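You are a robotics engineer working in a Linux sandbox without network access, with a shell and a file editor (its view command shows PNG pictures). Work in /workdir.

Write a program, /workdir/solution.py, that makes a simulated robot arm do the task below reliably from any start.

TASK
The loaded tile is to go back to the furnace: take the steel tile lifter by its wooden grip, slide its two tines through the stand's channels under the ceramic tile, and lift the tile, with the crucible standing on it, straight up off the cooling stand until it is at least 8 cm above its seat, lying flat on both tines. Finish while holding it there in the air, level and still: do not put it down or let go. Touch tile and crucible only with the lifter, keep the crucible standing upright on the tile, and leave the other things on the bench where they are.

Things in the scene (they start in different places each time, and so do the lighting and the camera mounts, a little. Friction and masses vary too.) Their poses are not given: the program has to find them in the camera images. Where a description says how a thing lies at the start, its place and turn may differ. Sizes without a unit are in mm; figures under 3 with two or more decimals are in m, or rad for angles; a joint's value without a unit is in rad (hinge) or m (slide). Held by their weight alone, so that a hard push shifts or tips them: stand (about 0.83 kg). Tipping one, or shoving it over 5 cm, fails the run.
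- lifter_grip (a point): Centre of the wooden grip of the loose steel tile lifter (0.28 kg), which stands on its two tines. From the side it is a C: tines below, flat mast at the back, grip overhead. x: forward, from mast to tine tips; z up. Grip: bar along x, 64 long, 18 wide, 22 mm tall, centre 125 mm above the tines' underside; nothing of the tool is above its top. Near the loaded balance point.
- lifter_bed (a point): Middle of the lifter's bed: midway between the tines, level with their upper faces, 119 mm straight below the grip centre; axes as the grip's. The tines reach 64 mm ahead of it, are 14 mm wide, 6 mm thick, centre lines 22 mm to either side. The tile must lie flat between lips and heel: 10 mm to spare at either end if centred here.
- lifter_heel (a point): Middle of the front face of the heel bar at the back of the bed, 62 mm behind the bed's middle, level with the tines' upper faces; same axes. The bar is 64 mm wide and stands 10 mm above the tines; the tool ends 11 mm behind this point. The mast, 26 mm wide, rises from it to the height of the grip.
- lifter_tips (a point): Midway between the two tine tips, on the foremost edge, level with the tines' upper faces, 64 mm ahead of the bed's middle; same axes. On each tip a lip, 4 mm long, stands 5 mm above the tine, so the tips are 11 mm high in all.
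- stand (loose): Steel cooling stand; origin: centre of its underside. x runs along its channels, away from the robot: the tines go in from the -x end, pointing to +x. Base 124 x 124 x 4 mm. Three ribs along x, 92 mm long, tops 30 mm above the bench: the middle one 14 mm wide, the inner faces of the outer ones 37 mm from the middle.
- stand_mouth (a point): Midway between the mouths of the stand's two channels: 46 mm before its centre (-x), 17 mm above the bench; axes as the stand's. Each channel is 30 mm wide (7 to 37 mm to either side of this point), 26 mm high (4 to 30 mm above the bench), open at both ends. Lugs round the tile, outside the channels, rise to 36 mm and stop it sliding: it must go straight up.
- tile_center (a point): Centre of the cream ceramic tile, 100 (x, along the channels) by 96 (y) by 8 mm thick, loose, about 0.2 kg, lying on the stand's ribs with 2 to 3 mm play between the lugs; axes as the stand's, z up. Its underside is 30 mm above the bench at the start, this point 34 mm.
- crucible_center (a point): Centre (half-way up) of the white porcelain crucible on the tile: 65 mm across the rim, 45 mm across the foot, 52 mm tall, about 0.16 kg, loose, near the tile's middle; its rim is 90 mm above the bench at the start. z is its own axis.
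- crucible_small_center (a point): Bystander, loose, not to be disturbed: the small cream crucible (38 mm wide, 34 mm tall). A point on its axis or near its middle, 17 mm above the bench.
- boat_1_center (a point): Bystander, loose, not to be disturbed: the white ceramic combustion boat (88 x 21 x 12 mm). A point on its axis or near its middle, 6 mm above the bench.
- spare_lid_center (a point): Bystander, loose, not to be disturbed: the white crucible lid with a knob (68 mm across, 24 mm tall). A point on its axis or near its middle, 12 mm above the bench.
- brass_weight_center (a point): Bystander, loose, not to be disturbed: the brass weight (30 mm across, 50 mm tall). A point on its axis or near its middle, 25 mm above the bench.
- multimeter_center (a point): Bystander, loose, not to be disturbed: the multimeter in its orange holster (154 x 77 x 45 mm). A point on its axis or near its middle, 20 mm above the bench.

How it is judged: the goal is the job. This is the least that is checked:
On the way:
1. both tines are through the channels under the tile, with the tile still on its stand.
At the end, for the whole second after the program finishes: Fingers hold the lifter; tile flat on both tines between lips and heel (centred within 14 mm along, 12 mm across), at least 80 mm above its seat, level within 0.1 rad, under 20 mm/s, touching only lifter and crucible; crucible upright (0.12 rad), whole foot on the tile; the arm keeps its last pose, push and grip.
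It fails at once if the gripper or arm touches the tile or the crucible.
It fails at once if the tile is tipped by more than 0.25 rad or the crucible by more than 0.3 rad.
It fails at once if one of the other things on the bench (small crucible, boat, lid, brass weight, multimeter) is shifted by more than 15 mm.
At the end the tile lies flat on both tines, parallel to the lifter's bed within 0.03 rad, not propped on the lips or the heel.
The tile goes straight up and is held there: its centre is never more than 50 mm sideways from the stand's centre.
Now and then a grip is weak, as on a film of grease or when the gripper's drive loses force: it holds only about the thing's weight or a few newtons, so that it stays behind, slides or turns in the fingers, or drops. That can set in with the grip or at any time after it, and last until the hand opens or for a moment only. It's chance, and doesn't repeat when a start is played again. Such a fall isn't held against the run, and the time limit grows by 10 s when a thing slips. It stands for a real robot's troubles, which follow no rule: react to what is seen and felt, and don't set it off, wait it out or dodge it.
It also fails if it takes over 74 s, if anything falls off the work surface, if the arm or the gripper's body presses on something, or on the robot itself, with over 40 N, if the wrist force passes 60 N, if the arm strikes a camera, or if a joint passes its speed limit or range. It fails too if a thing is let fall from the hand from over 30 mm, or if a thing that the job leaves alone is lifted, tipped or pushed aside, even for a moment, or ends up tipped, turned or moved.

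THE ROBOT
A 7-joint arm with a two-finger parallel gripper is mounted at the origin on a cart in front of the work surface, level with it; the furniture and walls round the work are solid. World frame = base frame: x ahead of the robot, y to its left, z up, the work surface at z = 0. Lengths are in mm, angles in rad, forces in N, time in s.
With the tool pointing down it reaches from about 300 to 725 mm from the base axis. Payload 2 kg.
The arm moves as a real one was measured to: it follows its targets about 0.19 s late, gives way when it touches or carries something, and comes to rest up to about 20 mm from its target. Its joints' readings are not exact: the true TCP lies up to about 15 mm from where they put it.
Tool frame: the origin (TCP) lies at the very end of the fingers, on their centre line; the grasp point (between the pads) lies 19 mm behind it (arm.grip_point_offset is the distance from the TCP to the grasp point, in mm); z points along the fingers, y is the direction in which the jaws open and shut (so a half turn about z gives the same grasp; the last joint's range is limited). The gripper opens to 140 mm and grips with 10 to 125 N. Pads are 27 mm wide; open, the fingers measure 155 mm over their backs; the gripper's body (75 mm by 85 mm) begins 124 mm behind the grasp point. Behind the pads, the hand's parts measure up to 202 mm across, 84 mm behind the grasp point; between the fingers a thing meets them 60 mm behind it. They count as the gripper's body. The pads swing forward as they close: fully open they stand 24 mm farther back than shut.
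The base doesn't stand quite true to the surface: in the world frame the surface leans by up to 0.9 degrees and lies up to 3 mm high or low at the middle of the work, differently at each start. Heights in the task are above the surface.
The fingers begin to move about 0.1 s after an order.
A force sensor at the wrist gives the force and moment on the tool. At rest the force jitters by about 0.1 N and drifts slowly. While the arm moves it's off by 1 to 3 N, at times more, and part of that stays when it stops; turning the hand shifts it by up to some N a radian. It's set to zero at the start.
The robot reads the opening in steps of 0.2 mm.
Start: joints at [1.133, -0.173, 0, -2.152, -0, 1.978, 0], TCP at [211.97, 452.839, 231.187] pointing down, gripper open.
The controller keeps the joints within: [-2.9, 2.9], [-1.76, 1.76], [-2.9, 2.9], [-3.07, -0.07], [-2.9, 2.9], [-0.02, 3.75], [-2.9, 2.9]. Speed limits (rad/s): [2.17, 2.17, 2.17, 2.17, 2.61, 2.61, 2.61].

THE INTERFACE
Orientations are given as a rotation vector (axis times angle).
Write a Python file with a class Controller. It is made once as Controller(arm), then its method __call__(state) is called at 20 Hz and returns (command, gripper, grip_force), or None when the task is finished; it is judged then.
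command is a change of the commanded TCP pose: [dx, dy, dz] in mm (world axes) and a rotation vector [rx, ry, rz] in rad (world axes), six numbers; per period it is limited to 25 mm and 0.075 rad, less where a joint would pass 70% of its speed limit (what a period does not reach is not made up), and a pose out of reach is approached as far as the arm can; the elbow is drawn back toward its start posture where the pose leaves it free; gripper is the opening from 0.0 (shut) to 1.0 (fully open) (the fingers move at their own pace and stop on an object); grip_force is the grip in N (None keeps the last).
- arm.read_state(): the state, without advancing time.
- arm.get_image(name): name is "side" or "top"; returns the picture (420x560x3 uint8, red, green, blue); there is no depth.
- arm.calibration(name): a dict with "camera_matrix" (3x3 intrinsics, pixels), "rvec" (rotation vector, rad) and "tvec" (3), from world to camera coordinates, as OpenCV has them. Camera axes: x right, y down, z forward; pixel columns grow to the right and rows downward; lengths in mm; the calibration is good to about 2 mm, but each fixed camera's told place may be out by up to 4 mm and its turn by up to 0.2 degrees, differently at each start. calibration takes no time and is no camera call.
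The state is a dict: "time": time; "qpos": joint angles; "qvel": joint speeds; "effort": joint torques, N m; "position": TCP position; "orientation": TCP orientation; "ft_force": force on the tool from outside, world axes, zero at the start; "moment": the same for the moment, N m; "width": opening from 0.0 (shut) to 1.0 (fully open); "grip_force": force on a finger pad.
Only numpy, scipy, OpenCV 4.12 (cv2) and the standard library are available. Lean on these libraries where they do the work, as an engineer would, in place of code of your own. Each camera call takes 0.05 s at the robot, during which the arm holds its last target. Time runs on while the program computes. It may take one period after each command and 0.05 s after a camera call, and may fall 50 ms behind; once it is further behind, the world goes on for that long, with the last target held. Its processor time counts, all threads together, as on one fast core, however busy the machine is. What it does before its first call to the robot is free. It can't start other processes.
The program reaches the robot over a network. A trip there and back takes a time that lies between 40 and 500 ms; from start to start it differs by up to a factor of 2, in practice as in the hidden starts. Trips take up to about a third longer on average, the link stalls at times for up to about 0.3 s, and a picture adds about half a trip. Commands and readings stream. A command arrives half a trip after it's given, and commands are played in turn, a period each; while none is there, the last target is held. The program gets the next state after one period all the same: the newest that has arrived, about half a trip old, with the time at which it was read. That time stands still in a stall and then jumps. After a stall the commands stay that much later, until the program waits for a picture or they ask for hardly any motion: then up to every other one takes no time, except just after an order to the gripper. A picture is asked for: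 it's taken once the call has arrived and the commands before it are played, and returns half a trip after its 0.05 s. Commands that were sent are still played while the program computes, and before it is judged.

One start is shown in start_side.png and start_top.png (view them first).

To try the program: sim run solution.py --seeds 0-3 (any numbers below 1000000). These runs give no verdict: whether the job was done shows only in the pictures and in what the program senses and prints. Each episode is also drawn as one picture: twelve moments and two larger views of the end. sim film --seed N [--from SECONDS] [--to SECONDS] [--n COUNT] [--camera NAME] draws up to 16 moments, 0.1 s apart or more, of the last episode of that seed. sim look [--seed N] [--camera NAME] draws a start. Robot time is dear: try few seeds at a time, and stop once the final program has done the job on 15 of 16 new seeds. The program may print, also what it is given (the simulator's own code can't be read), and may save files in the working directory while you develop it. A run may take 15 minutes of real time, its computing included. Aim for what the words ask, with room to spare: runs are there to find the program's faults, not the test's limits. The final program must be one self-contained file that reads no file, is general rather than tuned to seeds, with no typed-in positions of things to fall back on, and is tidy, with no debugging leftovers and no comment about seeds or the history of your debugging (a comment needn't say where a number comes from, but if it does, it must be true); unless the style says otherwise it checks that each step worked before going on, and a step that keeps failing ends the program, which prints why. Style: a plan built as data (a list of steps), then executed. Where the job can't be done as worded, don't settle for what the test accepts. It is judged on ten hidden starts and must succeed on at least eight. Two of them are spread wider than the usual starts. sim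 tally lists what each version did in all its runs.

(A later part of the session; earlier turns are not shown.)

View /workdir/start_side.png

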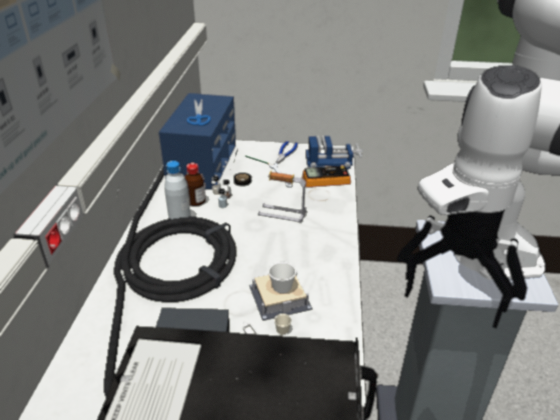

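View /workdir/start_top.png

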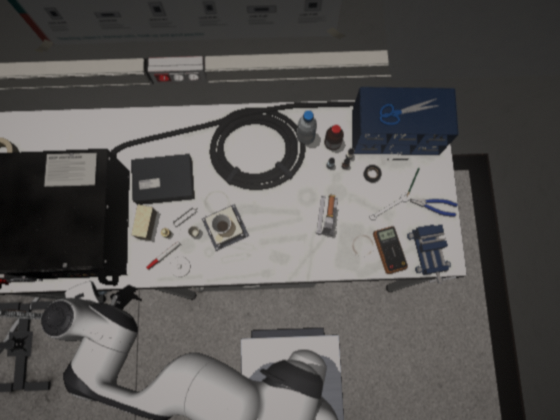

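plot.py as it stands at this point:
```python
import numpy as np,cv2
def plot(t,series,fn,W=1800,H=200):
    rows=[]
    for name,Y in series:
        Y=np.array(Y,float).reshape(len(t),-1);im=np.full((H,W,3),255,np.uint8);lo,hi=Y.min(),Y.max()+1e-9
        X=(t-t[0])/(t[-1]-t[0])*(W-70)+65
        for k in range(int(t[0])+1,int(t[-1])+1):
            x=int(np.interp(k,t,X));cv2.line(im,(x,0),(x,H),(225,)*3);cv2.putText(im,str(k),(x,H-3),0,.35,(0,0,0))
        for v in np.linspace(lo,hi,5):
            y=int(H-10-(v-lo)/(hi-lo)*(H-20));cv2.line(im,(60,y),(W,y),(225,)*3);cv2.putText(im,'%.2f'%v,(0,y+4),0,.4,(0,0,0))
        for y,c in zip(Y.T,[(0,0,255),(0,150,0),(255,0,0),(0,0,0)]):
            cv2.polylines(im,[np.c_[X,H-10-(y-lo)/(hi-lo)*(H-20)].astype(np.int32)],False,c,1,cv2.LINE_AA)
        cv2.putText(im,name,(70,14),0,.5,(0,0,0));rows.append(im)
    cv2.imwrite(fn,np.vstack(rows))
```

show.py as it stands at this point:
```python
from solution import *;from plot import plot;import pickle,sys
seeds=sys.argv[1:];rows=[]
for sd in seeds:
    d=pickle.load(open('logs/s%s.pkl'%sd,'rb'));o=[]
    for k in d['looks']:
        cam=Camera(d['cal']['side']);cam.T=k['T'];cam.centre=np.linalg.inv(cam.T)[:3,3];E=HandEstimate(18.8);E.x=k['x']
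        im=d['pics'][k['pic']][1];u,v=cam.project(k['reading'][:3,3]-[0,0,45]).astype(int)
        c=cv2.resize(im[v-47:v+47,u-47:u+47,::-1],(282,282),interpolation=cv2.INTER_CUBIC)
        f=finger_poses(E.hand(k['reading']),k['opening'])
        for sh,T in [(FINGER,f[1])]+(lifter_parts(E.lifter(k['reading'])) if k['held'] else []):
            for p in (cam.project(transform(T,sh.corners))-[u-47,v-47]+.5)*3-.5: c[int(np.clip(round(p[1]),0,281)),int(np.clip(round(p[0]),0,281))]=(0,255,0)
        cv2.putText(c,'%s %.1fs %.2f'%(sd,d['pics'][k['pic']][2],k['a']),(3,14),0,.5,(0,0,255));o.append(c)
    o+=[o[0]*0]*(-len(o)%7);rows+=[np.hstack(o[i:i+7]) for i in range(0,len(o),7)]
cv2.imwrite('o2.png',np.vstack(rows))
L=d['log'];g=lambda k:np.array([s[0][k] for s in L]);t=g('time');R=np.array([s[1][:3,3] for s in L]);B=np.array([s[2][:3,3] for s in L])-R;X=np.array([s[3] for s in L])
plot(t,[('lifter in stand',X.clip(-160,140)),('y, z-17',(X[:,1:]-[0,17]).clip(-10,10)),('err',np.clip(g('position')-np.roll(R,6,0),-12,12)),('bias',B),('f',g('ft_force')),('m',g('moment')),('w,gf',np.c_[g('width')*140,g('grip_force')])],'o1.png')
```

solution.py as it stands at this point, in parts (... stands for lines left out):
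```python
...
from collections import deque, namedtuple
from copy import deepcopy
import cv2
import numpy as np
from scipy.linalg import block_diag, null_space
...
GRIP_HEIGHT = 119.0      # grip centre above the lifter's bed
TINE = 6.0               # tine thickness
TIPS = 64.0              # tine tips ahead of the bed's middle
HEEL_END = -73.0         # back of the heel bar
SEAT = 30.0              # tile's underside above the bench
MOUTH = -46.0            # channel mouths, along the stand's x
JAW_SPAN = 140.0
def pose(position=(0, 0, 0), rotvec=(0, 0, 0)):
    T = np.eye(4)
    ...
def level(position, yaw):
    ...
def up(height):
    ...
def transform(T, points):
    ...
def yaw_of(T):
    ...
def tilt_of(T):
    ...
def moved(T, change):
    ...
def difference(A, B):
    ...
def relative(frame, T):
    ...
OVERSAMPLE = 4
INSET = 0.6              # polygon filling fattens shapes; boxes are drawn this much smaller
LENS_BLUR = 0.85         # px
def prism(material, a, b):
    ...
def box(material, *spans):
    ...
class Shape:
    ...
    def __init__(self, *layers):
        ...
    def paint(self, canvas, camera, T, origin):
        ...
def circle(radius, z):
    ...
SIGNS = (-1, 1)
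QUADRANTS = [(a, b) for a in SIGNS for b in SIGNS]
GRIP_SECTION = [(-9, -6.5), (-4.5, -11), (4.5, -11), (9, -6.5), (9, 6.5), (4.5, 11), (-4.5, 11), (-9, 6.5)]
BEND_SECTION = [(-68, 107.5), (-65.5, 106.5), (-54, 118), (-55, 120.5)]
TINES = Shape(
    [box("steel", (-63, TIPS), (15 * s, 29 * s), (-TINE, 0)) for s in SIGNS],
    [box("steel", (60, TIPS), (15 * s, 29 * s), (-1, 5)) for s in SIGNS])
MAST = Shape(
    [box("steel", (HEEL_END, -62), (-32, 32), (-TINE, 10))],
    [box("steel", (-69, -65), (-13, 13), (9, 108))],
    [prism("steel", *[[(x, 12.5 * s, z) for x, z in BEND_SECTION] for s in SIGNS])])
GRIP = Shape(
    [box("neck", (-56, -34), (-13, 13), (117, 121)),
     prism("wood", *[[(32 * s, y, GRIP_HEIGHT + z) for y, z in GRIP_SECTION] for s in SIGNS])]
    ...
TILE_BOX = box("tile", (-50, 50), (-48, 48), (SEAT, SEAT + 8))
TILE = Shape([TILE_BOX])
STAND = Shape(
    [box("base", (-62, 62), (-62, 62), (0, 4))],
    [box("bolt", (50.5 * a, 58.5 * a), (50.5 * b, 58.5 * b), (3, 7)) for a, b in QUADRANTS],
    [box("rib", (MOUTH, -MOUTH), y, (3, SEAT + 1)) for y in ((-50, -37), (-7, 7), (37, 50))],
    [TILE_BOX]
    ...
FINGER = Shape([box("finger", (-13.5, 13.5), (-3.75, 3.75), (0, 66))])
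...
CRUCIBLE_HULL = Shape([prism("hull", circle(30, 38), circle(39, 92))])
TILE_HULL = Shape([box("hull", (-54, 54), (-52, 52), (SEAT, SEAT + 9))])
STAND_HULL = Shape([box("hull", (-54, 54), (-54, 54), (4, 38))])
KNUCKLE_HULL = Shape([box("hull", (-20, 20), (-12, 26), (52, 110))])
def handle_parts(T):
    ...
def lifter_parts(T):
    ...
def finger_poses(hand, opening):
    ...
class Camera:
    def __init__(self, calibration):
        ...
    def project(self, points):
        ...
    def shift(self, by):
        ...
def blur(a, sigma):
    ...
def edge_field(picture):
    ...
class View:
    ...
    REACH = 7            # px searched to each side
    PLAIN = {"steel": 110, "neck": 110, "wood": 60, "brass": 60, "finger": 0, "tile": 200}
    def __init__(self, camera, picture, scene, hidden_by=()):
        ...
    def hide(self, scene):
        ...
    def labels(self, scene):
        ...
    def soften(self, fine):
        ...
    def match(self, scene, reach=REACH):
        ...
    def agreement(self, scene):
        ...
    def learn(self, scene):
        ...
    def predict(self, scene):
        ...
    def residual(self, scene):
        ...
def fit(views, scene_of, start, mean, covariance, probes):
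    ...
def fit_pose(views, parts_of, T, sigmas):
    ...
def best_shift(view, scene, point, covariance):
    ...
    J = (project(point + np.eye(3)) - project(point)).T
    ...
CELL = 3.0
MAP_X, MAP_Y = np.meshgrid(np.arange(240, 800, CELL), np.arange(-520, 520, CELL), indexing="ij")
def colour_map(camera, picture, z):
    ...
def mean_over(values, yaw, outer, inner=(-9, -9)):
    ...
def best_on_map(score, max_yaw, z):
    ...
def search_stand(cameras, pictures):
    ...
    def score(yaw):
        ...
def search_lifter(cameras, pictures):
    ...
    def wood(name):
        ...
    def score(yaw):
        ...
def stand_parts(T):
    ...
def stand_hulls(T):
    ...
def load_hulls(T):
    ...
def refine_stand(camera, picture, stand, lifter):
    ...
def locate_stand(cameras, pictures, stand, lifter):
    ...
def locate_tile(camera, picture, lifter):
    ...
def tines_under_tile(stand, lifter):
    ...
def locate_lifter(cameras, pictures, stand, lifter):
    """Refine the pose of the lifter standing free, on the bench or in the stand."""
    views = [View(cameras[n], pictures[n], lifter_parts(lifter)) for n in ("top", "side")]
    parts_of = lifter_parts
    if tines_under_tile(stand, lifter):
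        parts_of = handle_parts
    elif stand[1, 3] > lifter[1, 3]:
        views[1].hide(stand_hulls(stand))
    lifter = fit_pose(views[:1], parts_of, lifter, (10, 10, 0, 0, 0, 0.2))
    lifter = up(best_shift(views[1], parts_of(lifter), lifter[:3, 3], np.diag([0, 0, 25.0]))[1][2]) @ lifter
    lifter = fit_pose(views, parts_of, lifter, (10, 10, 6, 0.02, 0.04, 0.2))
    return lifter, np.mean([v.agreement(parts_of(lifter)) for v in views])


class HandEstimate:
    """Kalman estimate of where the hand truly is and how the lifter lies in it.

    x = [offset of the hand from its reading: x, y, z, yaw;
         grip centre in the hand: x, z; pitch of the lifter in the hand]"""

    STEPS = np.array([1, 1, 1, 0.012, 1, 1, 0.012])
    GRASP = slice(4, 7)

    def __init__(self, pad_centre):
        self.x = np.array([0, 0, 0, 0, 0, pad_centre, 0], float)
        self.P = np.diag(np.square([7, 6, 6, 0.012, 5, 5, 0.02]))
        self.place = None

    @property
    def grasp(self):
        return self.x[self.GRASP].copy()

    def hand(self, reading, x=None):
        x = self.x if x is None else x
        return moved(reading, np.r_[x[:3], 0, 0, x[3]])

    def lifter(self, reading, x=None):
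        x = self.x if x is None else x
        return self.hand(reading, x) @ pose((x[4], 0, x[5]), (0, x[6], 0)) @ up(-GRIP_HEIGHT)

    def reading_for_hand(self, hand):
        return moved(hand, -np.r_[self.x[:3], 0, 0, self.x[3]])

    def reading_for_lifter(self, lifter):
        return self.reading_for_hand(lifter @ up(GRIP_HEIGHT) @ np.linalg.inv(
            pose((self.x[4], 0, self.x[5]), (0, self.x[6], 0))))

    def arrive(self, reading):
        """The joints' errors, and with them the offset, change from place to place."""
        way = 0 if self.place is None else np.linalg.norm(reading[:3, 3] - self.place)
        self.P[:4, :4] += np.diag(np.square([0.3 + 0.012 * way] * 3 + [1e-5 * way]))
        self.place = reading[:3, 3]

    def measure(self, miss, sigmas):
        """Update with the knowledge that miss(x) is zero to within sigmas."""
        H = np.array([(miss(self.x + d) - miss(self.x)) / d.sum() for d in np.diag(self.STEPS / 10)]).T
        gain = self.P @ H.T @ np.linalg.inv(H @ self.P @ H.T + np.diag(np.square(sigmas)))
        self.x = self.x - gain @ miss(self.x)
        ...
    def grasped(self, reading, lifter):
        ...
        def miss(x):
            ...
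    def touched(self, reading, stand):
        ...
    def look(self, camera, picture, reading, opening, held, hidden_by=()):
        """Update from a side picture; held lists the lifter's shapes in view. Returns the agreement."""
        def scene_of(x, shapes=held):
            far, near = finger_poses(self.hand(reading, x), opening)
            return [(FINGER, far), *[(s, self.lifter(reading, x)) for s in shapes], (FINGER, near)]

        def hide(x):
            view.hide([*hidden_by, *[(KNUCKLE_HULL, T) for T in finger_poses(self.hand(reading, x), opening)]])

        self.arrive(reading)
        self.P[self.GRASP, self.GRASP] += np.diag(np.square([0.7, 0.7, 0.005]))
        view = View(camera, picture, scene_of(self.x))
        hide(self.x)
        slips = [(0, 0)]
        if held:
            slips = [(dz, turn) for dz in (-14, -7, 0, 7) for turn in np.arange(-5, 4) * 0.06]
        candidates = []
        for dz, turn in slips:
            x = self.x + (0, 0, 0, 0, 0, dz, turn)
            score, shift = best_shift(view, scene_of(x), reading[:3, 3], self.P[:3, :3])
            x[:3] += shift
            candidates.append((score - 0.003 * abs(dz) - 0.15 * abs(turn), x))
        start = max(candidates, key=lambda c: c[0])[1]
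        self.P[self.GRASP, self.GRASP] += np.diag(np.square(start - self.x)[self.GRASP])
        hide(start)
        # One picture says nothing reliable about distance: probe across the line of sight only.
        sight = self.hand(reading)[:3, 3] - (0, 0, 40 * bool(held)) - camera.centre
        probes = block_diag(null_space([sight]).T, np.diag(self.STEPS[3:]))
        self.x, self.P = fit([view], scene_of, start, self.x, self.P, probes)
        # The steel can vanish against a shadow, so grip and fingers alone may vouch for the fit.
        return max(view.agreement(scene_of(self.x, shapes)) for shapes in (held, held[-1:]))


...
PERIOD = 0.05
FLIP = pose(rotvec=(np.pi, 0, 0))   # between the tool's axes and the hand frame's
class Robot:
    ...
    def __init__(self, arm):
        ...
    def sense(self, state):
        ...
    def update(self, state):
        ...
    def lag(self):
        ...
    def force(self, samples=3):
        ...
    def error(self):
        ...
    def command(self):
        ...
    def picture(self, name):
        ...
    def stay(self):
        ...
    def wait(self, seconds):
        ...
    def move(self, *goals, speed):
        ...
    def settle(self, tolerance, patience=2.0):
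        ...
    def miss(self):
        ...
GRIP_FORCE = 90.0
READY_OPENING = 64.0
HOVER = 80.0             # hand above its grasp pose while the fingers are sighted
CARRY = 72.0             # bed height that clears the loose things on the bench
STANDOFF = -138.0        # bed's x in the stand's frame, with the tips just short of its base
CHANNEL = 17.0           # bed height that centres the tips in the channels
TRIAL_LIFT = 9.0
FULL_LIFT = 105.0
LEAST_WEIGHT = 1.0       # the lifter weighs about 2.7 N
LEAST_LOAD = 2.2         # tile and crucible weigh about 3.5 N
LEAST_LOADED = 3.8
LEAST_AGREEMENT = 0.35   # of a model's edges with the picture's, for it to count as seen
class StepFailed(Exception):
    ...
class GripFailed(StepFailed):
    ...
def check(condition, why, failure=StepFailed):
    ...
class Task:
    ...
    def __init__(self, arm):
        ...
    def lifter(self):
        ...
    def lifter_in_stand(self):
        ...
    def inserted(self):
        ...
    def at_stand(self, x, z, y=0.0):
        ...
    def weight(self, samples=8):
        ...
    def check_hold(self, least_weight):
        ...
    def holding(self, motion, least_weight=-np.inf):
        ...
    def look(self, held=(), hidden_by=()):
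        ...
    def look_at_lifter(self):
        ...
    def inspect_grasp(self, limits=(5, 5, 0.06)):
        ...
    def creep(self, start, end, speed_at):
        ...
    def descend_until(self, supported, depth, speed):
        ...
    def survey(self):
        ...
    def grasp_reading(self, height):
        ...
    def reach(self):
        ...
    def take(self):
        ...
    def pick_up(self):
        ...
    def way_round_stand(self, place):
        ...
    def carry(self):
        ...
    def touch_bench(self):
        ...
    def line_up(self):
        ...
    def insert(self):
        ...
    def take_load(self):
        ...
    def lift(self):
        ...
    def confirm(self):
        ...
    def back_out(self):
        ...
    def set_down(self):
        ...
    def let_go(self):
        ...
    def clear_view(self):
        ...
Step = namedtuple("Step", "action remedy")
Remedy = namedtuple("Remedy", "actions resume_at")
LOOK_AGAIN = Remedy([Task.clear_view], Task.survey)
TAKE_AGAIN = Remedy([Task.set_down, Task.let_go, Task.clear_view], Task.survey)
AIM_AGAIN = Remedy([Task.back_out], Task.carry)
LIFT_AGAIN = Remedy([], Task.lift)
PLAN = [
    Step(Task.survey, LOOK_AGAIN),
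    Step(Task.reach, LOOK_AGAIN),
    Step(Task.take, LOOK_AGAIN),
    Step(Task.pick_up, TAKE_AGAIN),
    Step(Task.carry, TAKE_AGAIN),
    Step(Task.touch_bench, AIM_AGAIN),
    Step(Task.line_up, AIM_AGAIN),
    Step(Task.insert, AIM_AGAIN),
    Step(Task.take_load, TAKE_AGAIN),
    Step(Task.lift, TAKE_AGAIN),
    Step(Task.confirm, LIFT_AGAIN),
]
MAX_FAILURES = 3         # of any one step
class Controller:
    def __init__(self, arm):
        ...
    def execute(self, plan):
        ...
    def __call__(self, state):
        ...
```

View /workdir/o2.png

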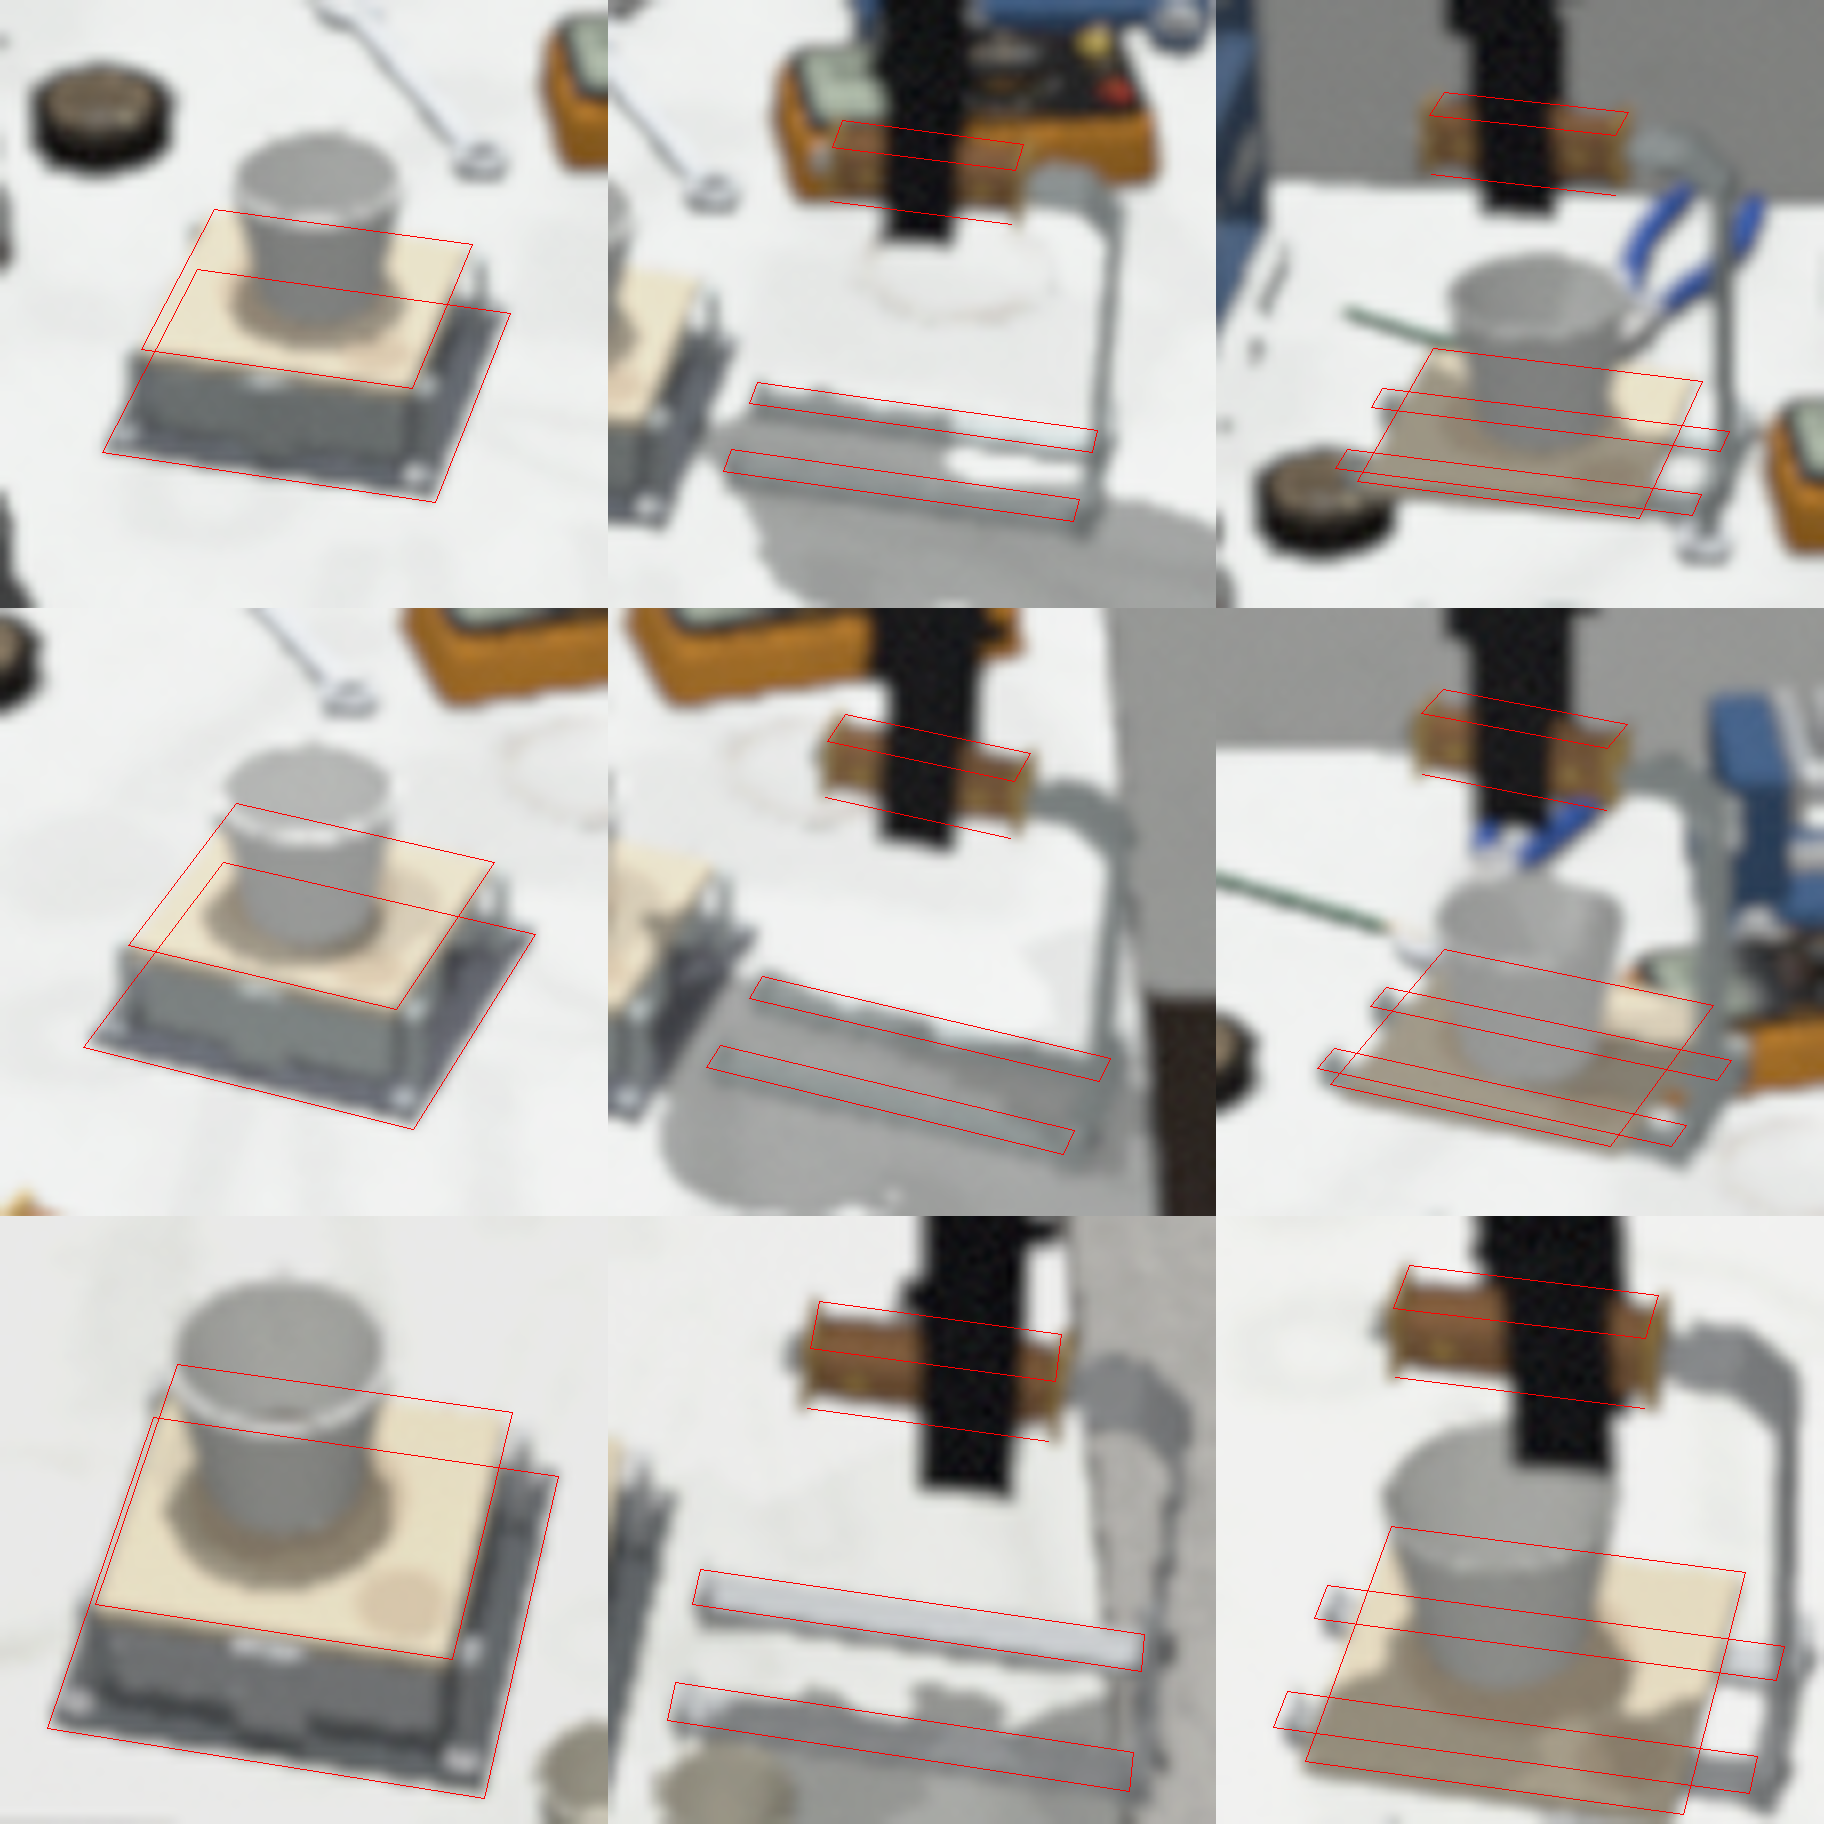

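```bash
cd /workdir; cat > t6.py <<'E'
from solution import *;import pickle,sys
from plot import plot
np.set_printoptions(precision=1,suppress=True,linewidth=200)
R=[];acc={k:[] for k in('top38','top4','side','side38')}
def samp(cam,im,T,P):
    uv=cam.project(transform(T,P)).astype(np.float32);a=cv2.remap(im.astype(np.float32),uv,None,cv2.INTER_CUBIC);return a/np.percentile(a,90,axis=(0,1))*230
g=np.arange(-80,80,.25);X,Y=np.meshgrid(-g,g)
for i in range(20):
    d=pickle.load(open('data/s%d.pkl'%i,'rb')); cams={n:Camera(d['c'+n]) for n in('top','side')}
    S=search_stand(cams,d);L=search_lifter(cams,d);S,a=locate_stand(cams,d,S,L);L,b=locate_lifter(cams,d,S,L);R.append((cams,d,S,L))
    if i in(1,16):continue
    acc['top38'].append(samp(cams['top'],d['top'],S,np.dstack([X,Y,0*X+38])));acc['top4'].append(samp(cams['side'],d['side'],S,np.dstack([X,Y,0*X+2])))
    acc['side38'].append(samp(cams['side'],d['side'],S,np.dstack([X,Y,0*X+38])))
    acc['side'].append(samp(cams['side'],d['side'],S,np.dstack([X,0*X+48,30-Y])))
pickle.dump(R,open('R.pkl','wb'))
o=[]
for k,v in acc.items():
    a=np.mean(v,0).clip(0,255).astype(np.uint8)[...,::-1].copy();p=lambda x,y:(int((x+80)*4),int((y+80)*4))
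    if k.endswith('38'):cv2.rectangle(a,p(-50,-48),p(50,48),(0,0,255))
    if k=='top4':cv2.rectangle(a,p(-62,-62),p(62,62),(0,0,255))
    if k=='side':cv2.rectangle(a,p(-50,-8),p(50,0),(0,0,255))
    o.append(a)
cv2.imwrite('o2.png',np.vstack([np.hstack(o[:2]),np.hstack(o[2:])]))
E
python3 t6.py; sim film --seed 15 --from 55 --to 56 --n 1 --camera side
```

View /workdir/o2.png

```text
picture: /workdir/pics/part_0_15.png
```

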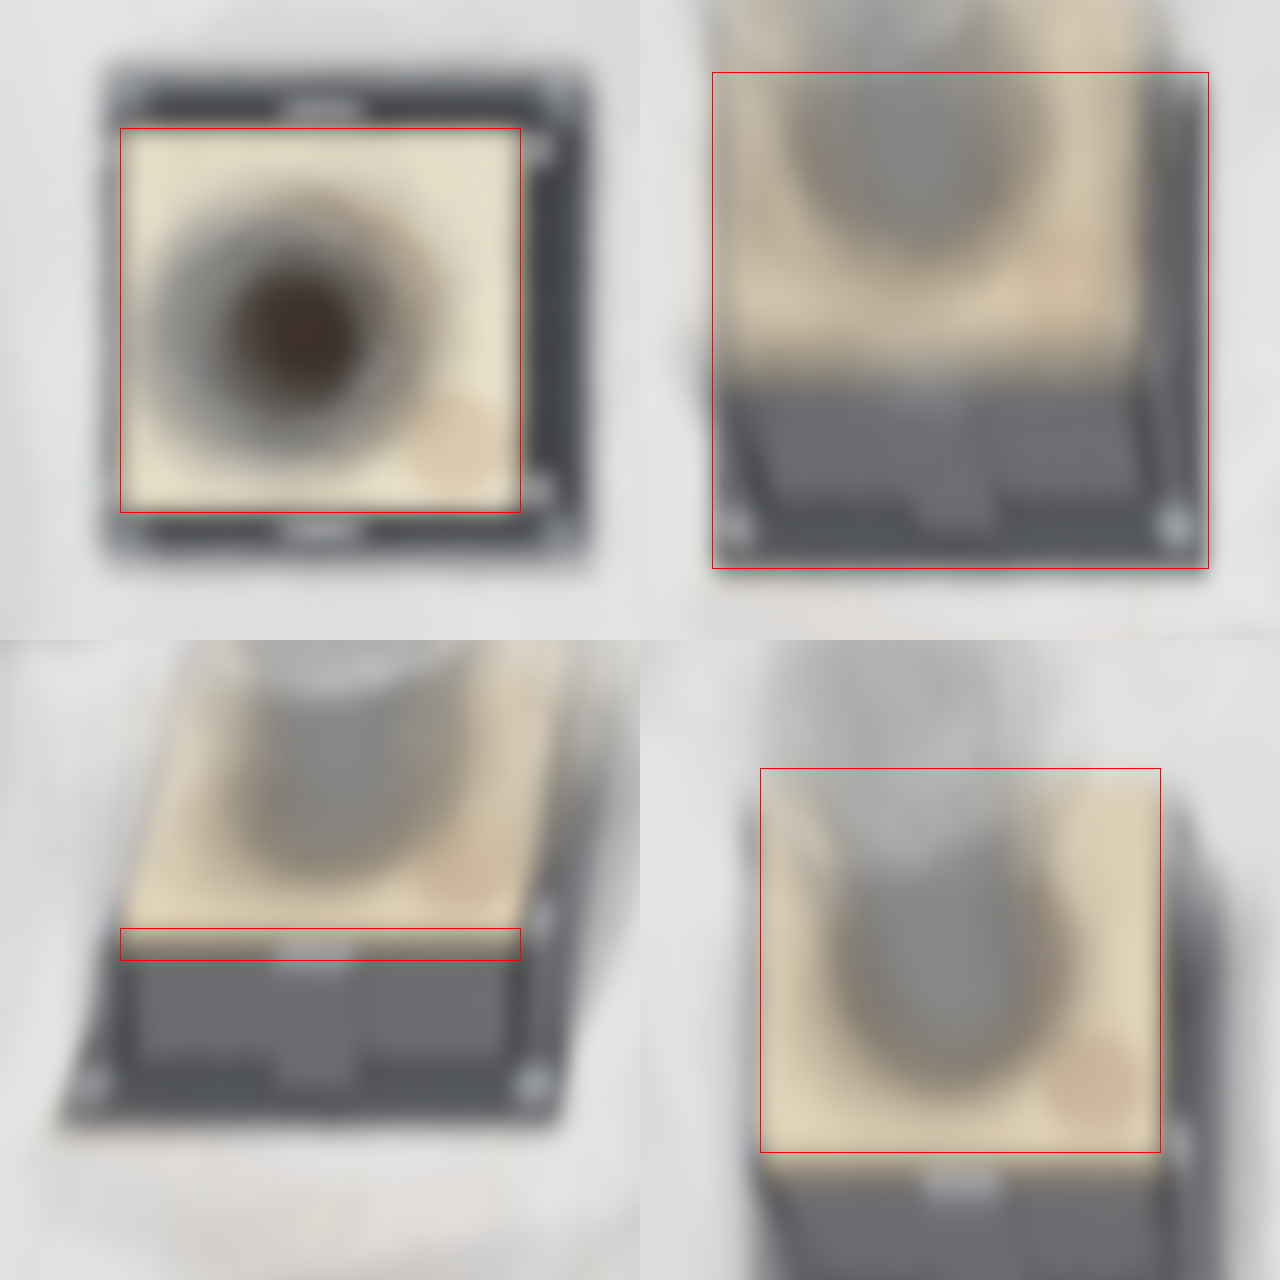

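```bash
cd /workdir; python3 - <<'E'
s=open('solution.py').read()
def rep(a,b,n=1):
    global s
    assert s.count(a)==n,(a,s.count(a))
    s=s.replace(a,b)
def between(a,b,new):
    global s
    i=s.index(a);j=s.index(b,i);s=s[:i]+new+s[j:]
between('    x = [offset of','    def arrive','''    x = [offset of the hand from its reading: x, y, z, yaw;
         grip centre in the hand: x, z; pitch and roll of the lifter in the hand;
         turn of all readings about the base axis]"""

    STEPS = np.array([1, 1, 1, 0.012, 1, 1, 0.012, 0.012, 0.002])
    GRASP = slice(4, 7)
    BASE_TURN = 0.011    # typical of this arm, from comparing its readings with the pictures

    def __init__(self, pad_centre):
        self.x = np.array([0, 0, 0, 0, 0, pad_centre, 0, 0, self.BASE_TURN])
        self.P = np.diag(np.square([7, 5, 6, 0.01, 5, 5, 0.02, 0.012, 0.006]))
        self.place = None

    @property
    def grasp(self):
        return self.x[self.GRASP].copy()

    @staticmethod
    def lifter_in_hand(x):
        return pose((x[4], 0, x[5]), (x[7], x[6], 0)) @ up(-GRIP_HEIGHT)

    def hand(self, reading, x=None):
        x = self.x if x is None else x
        return moved(level((0, 0, 0), x[8]) @ reading, np.r_[x[:3], 0, 0, x[3]])

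    def lifter(self, reading, x=None):
        x = self.x if x is None else x
        return self.hand(reading, x) @ self.lifter_in_hand(x)

    def reading_for_hand(self, hand):
        return level((0, 0, 0), -self.x[8]) @ moved(hand, -np.r_[self.x[:3], 0, 0, self.x[3]])

    def reading_for_lifter(self, lifter):
        return self.reading_for_hand(lifter @ np.linalg.inv(self.lifter_in_hand(self.x)))

''')
rep('''            x = self.x + (0, 0, 0, 0, 0, dz, turn)
''','''            x = self.x.copy()
            x[self.GRASP] += (0, dz, turn)
''')
rep('''        probes = block_diag(null_space([sight]).T, np.diag(self.STEPS[3:]))
        self.x, self.P = fit([view], scene_of, start, self.x, self.P, probes)
''','''        probes = block_diag(null_space([sight]).T, np.diag(self.STEPS[3:8]))
        # Nor can it tell a turn about the base from the offset that does the same.
        seen = np.eye(9)
        seen[:4, 8] = -reading[1, 3], reading[0, 3], 0, 1
        unseen = np.linalg.inv(seen)
        y, P = fit([view], lambda y: scene_of(unseen @ y), seen @ start, seen @ self.x,
                   seen @ self.P @ seen.T, np.pad(probes, ((0, 0), (0, 1))))
        self.x, self.P = unseen @ y, unseen @ P @ unseen.T
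''')
open('solution.py','w').write(s)
E
cat > replay.py <<'E'
from solution import *;import pickle,sys,solution
np.set_printoptions(precision=1,suppress=True,linewidth=200)
SC=np.array([1,1,1,100,1,1,100,100,100])
def replay(sd,verbose=True):
    d=pickle.load(open('logs/s%s.pkl'%sd,'rb'));LK=d['looks'];log=d['log']
    cams={n:Camera(c) for n,c in d['cal'].items()};E=HandEstimate(18.8);S=None
    t=np.array([l[0]['time'] for l in log]);W=np.array([l[0]['width']*140 for l in log]);rd=lambda i:pose(log[i][0]['position'],log[i][0]['orientation'])@FLIP
    byp={k['pic']:k for k in LK};prev=0;Es=[]
    for ip,(n,im,tp) in enumerate(d['pics']):
        if n=='top':
            p={'top':im,'side':d['pics'][ip+1][1]};L=search_lifter(cams,p);first=S is None
            S0,_=locate_stand(cams,p,search_stand(cams,p) if first else S,L);L,_=locate_lifter(cams,p,S0,L)
            if first:lean=np.clip(.75*L[:3,2]@S0[:3,0],-.015,.015)
            S=S0@pose(rotvec=(0,lean,0))
        if ip not in byp:continue
        k=byp[ip];R=k['reading']
        if k['held'] and not prev:
            i=np.flatnonzero((W>20)&(t<tp))[-1];E.grasped(rd(i+6),L)
        prev=k['held'];h=relative(S,E.lifter(R))[:3,3];ins=tines_under_tile(S,E.lifter(R))
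        if k['held'] and not ins and h[2]<25:E.touched(R,S)
        hid=[];held=()
        if k['held']:
            held=(MAST,GRIP) if ins else (TINES,MAST,GRIP)
            if ins: lift=h[2]-SEAT;hid=(stand_hulls(S) if lift<40 else [])+load_hulls(up(max(lift,0))@S)
        a=E.look(cams['side'],im,R,k['opening'],held,hid);Es.append((tp,deepcopy(E),ins))
        if verbose:print(sd,'%5.1f'%tp,E.x*SC,'%.2f'%a,relative(S,E.lifter(R))[:3,3])
    if k['held']:print(sd,'tile',locate_tile(cams['side'],im,E.lifter(R)),end=' ')
    j=[i for i,e in enumerate(Es) if e[2]]
    if j and len(Es)>j[0]+1 and Es[j[0]+1][0]-Es[j[0]][0]>12:
        I=np.flatnonzero((t>Es[j[0]][0])&(t<Es[j[0]+1][0]-6))
        for e in (Es[j[0]-1],Es[j[0]]):
            P=np.array([relative(S,e[1].lifter(rd(i)))[:3,3] for i in I]);print('centre',((P.max(0)+P.min(0))/2-[0,0,20])[1:],end=' ')
    print()
if __name__=='__main__':
    for sd in sys.argv[2:]:replay(sd,int(sys.argv[1]))
E
OMP_NUM_THREADS=1 python3 replay.py 1 12 13 14 15 11 1 3 0; grep -A8 "seed 15:" last.txt | cut -c1-160
sed -i 's/E.x=k\[.x.\]/E.x=np.r_[k["x"],0,0][:9]/' show.py; python3 show.py 12 13 14 15
```

View /workdir/o2.png

```text
12   6.2 [-2.   2.1 -3.9  0.1  0.  18.8  0.   0.   1.3] 0.98 [-208.2  329.6   82.5]
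12  11.3 [-2.7  0.5 -6.2  0.3 -0.3 20.3 -0.7  0.4  1.2] 0.99 [-194.1  328.5   71. ]
12  15.3 [-3.   0.3 -6.   0.4 -0.3 20.3 -1.   0.5  1.2] 0.74 [-132.4    2.1   72. ]
12  18.5 [-3.4 -2.2 -7.3  0.5 -0.8 20.2 -0.9  0.5  1.2] 0.73 [-138.4   -1.1    6.2]
12  25.7 [-3.4 -2.  -7.8  0.5 -0.7 20.1 -4.5  0.5  1.3] 0.87 [ 6.   2.6 16.5]
12  46.7 [-3.2 -1.7 -8.4  0.5 -0.5 19.7 -4.5  0.5  1.3] 0.82 [ 1.2  2.  38.4]
12  50.4 [-2.  -1.8 -7.9  0.6 -0.6 19.5 -4.4  0.5  1.3] 0.69 [ -1.7   2.7 136.9]
12 tile (array([ 1.4, -6.3]), 0.5481309294700623) centre [-3.  -2.6] centre [-2.6 -3.2] 
13   6.6 [ 0.2  0.8 -1.5  0.   0.  18.8  0.   0.   1.2] 0.91 [-70.3 312.6  86.6]
13  14.3 [-1.1 -1.9 -3.2  0.5  2.  19.2  0.7  0.4  1.2] 0.89 [-63.8 308.5  78.5]
13  18.4 [-2.9 -1.8 -2.7  0.6  2.  19.   0.9  0.4  1.1] 0.83 [-137.9   -4.3   70. ]
13  21.9 [-3.6 -3.4 -3.9  0.6  1.5 18.8  1.   0.4  1.1] 0.90 [-138.3   -1.4    5.9]
13  30.4 [-3.6 -3.5 -3.9  0.6  1.6 18.8  0.9  0.4  1.1] 0.78 [ 2.2  1.7 16.2]
13  53.0 [-3.3 -3.3 -4.2  0.7  1.7 19.  -1.7  0.4  1.1] 0.71 [ 2.5  1.6 39.9]
13  56.0 [-1.8 -3.1 -4.4  0.7  1.7 19.2 -1.8  0.4  1.1] 0.64 [  4.4   1.9 136.7]
13 tile (array([-1.2, -5. ]), 0.5304040908813477) centre [-3.1 -0.6] centre [-3.1 -0.6] 
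14   5.5 [-6.1  2.  -4.4  0.1  0.  18.8  0.   0.   1.4] 1.01 [ 70.2 356.7  79.6]
14  19.8 [-6.   2.2 -4.6  0.1  0.  18.8  0.   0.   1.4] 1.04 [ 79.7 356.6  87.1]
14  25.7 [-5.4  2.3 -4.6  0.3 -0.7 15.3  0.1 -0.1  1.4] 0.95 [ 80.5 358.2  70.6]
14  30.4 [-5.6  2.7 -5.   0.2 -1.  15.1 -0.1 -0.2  1.4] 0.70 [-133.2   -1.8   73.4]
14  33.6 [-6.   2.2 -5.3  0.2 -1.2 14.8 -0.2 -0.1  1.4] 0.60 [-138.    -0.8    6.2]
14  41.4 [-6.2  2.1 -4.9  0.2 -1.3 14.9 -0.5 -0.1  1.4] 0.74 [ 1.9  3.5 17.6]
14  62.9 [-6.1  2.3 -5.2  0.1 -1.3 14.7 -0.8 -0.1  1.4] 0.68 [ 0.8  1.6 40.2]
14  65.9 [-5.   2.4 -5.4  0.1 -1.3 14.5 -1.3 -0.1  1.4] 0.73 [  2.    2.6 135.3]
14 tile (array([-3.5, -2.5]), 0.47214648127555847) centre [-1.6 -3. ] centre [-1.7 -2.5] 
15   6.2 [-3.3  1.5 -3.8  0.2  0.  18.8  0.   0.   1.2] 0.77 [  -8.2 -454.    76.5]
15  14.6 [-4.4 -0.6 -3.5  0.5 10.1 30.  -3.1 -0.1  1.2] 0.68 [ -11.7 -455.4   76.9]
15  19.5 [-2.7  0.5 -3.8  0.7 10.8 29.  -2.2 -0.5  1.2] 0.86 [-140.     3.    72.4]
15  22.5 [-3.1 -1.9 -5.5  0.8 10.7 28.9 -1.9 -0.3  1.2] 0.83 [-137.3   -1.6    6. ]
15  30.1 [-3.1 -1.8 -5.7  0.9 10.8 28.8 -2.1 -0.3  1.3] 0.83 [ 3.8 -0.2 16.9]
15  53.5 [-3.1 -1.7 -5.9  1.  10.9 28.6 -2.3 -0.3  1.3] 0.88 [ 1.4  1.8 40.9]
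15  56.4 [-3.  -1.7 -6.   1.1 11.  28.5 -2.2 -0.3  1.3] 0.86 [ -0.2   0.9 138.8]
15 tile (array([ 2.4, -1.4]), 0.6903308629989624) centre [-2.2 -0.9] centre [-2.  -1.2] 
11   6.7 [-10.7  -0.1  -1.7   0.2   0.   18.8   0.    0.    1.1] 0.76 [ 110.  -311.6   87. ]
11  13.3 [-11.3   0.3  -1.7   0.4  -1.1  15.3  -0.2  -0.2   1.1] 0.63 [ 123.2 -309.3   75.1]
11  17.9 [-10.9  -1.8   0.2   0.6  -1.6  15.5  -0.4  -0.7   1.2] 0.81 [-139.7   -3.3   74.9]
11  21.3 [-10.5  -3.5   1.2   0.7  -1.9  15.5  -0.5  -1.    1.2] 0.86 [-135.4   -0.9    7.1]
11  28.6 [-11.8  -3.2   0.7   0.8  -2.   15.4  -0.6  -1.    1.2] 0.70 [ 1.5  0.  16.3]
11  31.8 [-11.8  -3.1   0.6   0.9  -1.9  15.3  -0.8  -1.    1.3] 0.76 [-1.3  1.3 41. ]
11  34.8 [-11.   -2.4  -0.6   1.   -2.1  15.4  -0.9  -1.    1.3] 0.85 [ -0.1   2.8 137.2]
11 tile (array([1.1, 2.5]), 0.6517699360847473) 
1   5.9 [-5.2  2.1 -4.9  0.6  0.  18.8  0.   0.   1.5] 0.95 [  3.4 159.3  79.6]
1  12.2 [-6.3  1.7 -4.8  0.8  0.8 15.8  0.4 -0.8  1.6] 0.90 [ 10.2 154.   70.9]
1  15.9 [-7.9  2.3 -5.1  0.8  0.5 15.9  0.6 -0.6  1.5] 0.73 [-135.1   -2.3   70.9]
1  19.3 [-7.8  4.7 -3.3  0.7  0.3 15.4  0.9 -0.3  1.5] 0.78 [-136.5    3.4    6.3]
1  26.8 [-7.7  4.7 -3.3  0.7  0.2 15.5  0.9 -0.2  1.5] 0.84 [ 2.7  4.6 17.6]
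1  30.0 [-7.6  4.8 -3.6  0.6  0.1 15.5  1.1 -0.2  1.5] 0.86 [-1.4  3.  41.1]
1  33.0 [-6.7  5.1 -3.8  0.6  0.3 15.5 -0.8 -0.2  1.4] 0.77 [  3.8   2.  137.1]
1 tile (array([-3.9, -3.8]), 0.648598849773407) 
3   5.7 [-2.3 -0.2  0.1 -0.1  0.  18.8  0.   0.   1.1] 0.87 [-52.2 352.2  85.4]
3  11.2 [-4.9  3.   2.3 -0.3  1.8 11.5 -1.8  0.4  1.2] 0.25 [-46.  352.4  71.4]
3  21.3 [-4.8  3.1  2.3 -0.4  1.8 11.4 -1.8  0.4  1.2] 0.89 [-42.9 352.1  81.1]
3  26.8 [-5.1  1.8  1.3 -0.1 -1.2 21.3 -1.   0.9  1.2] 0.83 [-43.8 352.4  78.1]
3  32.2 [-5.3  1.8  1.4 -0.1 -1.4 21.1 -1.1  0.8  1.2] 0.67 [-132.7    4.5   76.8]
3  35.4 [-5.7 -3.2 -2.  -0.  -1.7 21.1 -1.   0.8  1.2] 0.70 [-138.1    0.8    6.5]
3  44.9 [-5.7 -3.1 -2.   0.1 -1.7 21.1 -1.3  0.8  1.2] 0.83 [ 3.1  1.4 16.6]
3  47.6 [-6.  -3.1 -2.1  0.1 -1.6 21.2 -1.5  0.9  1.2] 0.82 [-1.   1.5 40. ]
3  50.7 [-5.1 -3.1 -1.8  0.1 -1.7 21.  -1.8  0.8  1.2] 0.83 [ -1.3   1.2 135.9]
3 tile (array([ 7.4, -4. ]), 0.5859564542770386) 
0   6.4 [ 0.3  3.  -6.7  0.1  0.  18.8  0.   0.   1.4] 1.01 [ 111.4 -182.2   75.4]
0  13.3 [ 2.   0.1 -9.9  0.2  1.5 20.1  0.7  0.1  1.2] 0.92 [ 111.9 -193.4   70.4]
0  17.5 [ 2.4 -1.5 -8.6  0.3  1.2 20.2  0.5  0.   1.2] 0.65 [-139.4   -3.    75.2]
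0  20.9 [ 2.5 -2.  -7.3  0.4  1.  20.6  0.7  0.   1.2] 0.72 [-136.6    0.5    6.5]
0  29.8 [ 4.7 -1.3 -8.1  0.3  1.1 20.5  0.5  0.   1.3] 0.63 [-7.6  2.3 17.8]
0  41.3 [ 2.8 -1.2 -8.3  0.3  1.5 20.5  0.5  0.   1.3] 1.07 [-2.4  2.6 89.3]
0  47.4 [ 2.9 -1.6 -8.6  0.3 -0.8 18.4 -1.1  0.   1.3] 0.59 [-4.5  5.1 18.1]
0  58.8 [ 2.8 -1.5 -8.8  0.4 -0.8 18.5 -1.1  0.   1.3] 1.05 [-1.2  2.6 88.3]
0  64.4 [ 2.7 -2.1 -9.   0.4 -0.4 18.9 -1.7  0.   1.3] 0.58 [-1.6  6.3 18.8]
0 tile (array([  3.3, -20.9]), 0.6467110514640808) 
seed 15: ran (58.37 s, 1.75 s of it while the program computed)
  peaks (forces smoothed over 0.04 s; joint_speed as a share of its limit): {'wrist_N': 7.09, 'joint_speed': 0.31}
  printed:
    KEY d3e401e3
      0.3 survey      L [-333.2  150.1  132.5] err [-0. -0. -0.] w -0.0 x [ 0.   0.   0.   0.   0.  18.8  0. ] ag 0.00
      6.2 reach       L [  -7.4 -457.7   74.8] err [0.2 0.1 0.3] w -0.0 x [-0.7  3.1 -5.5  0.2  0.  18.8  0. ] ag 0.75
     11.9 take        L [  -5.9 -460.3    0. ] err [-0. -0. -0.] w 0.5 x [-0.7  3.2 -5.4  0.2  5.9 30.1 -3.7] ag 0.75
     14.6 pick_up     L [ -11.6 -457.    76.1] err [-6.7  4.4  9.4] w 3.4 x [-1.3  2.9 -4.4  0.7 10.  30.  -2.5] ag 0.67
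     19.5 carry       L [-140.2    2.9   72. ] err [3.  1.7 0.8] w 3.5 x [-5.2  4.2 -4.5  1.4  9.9 29.3 -1.9] ag 0.87
```

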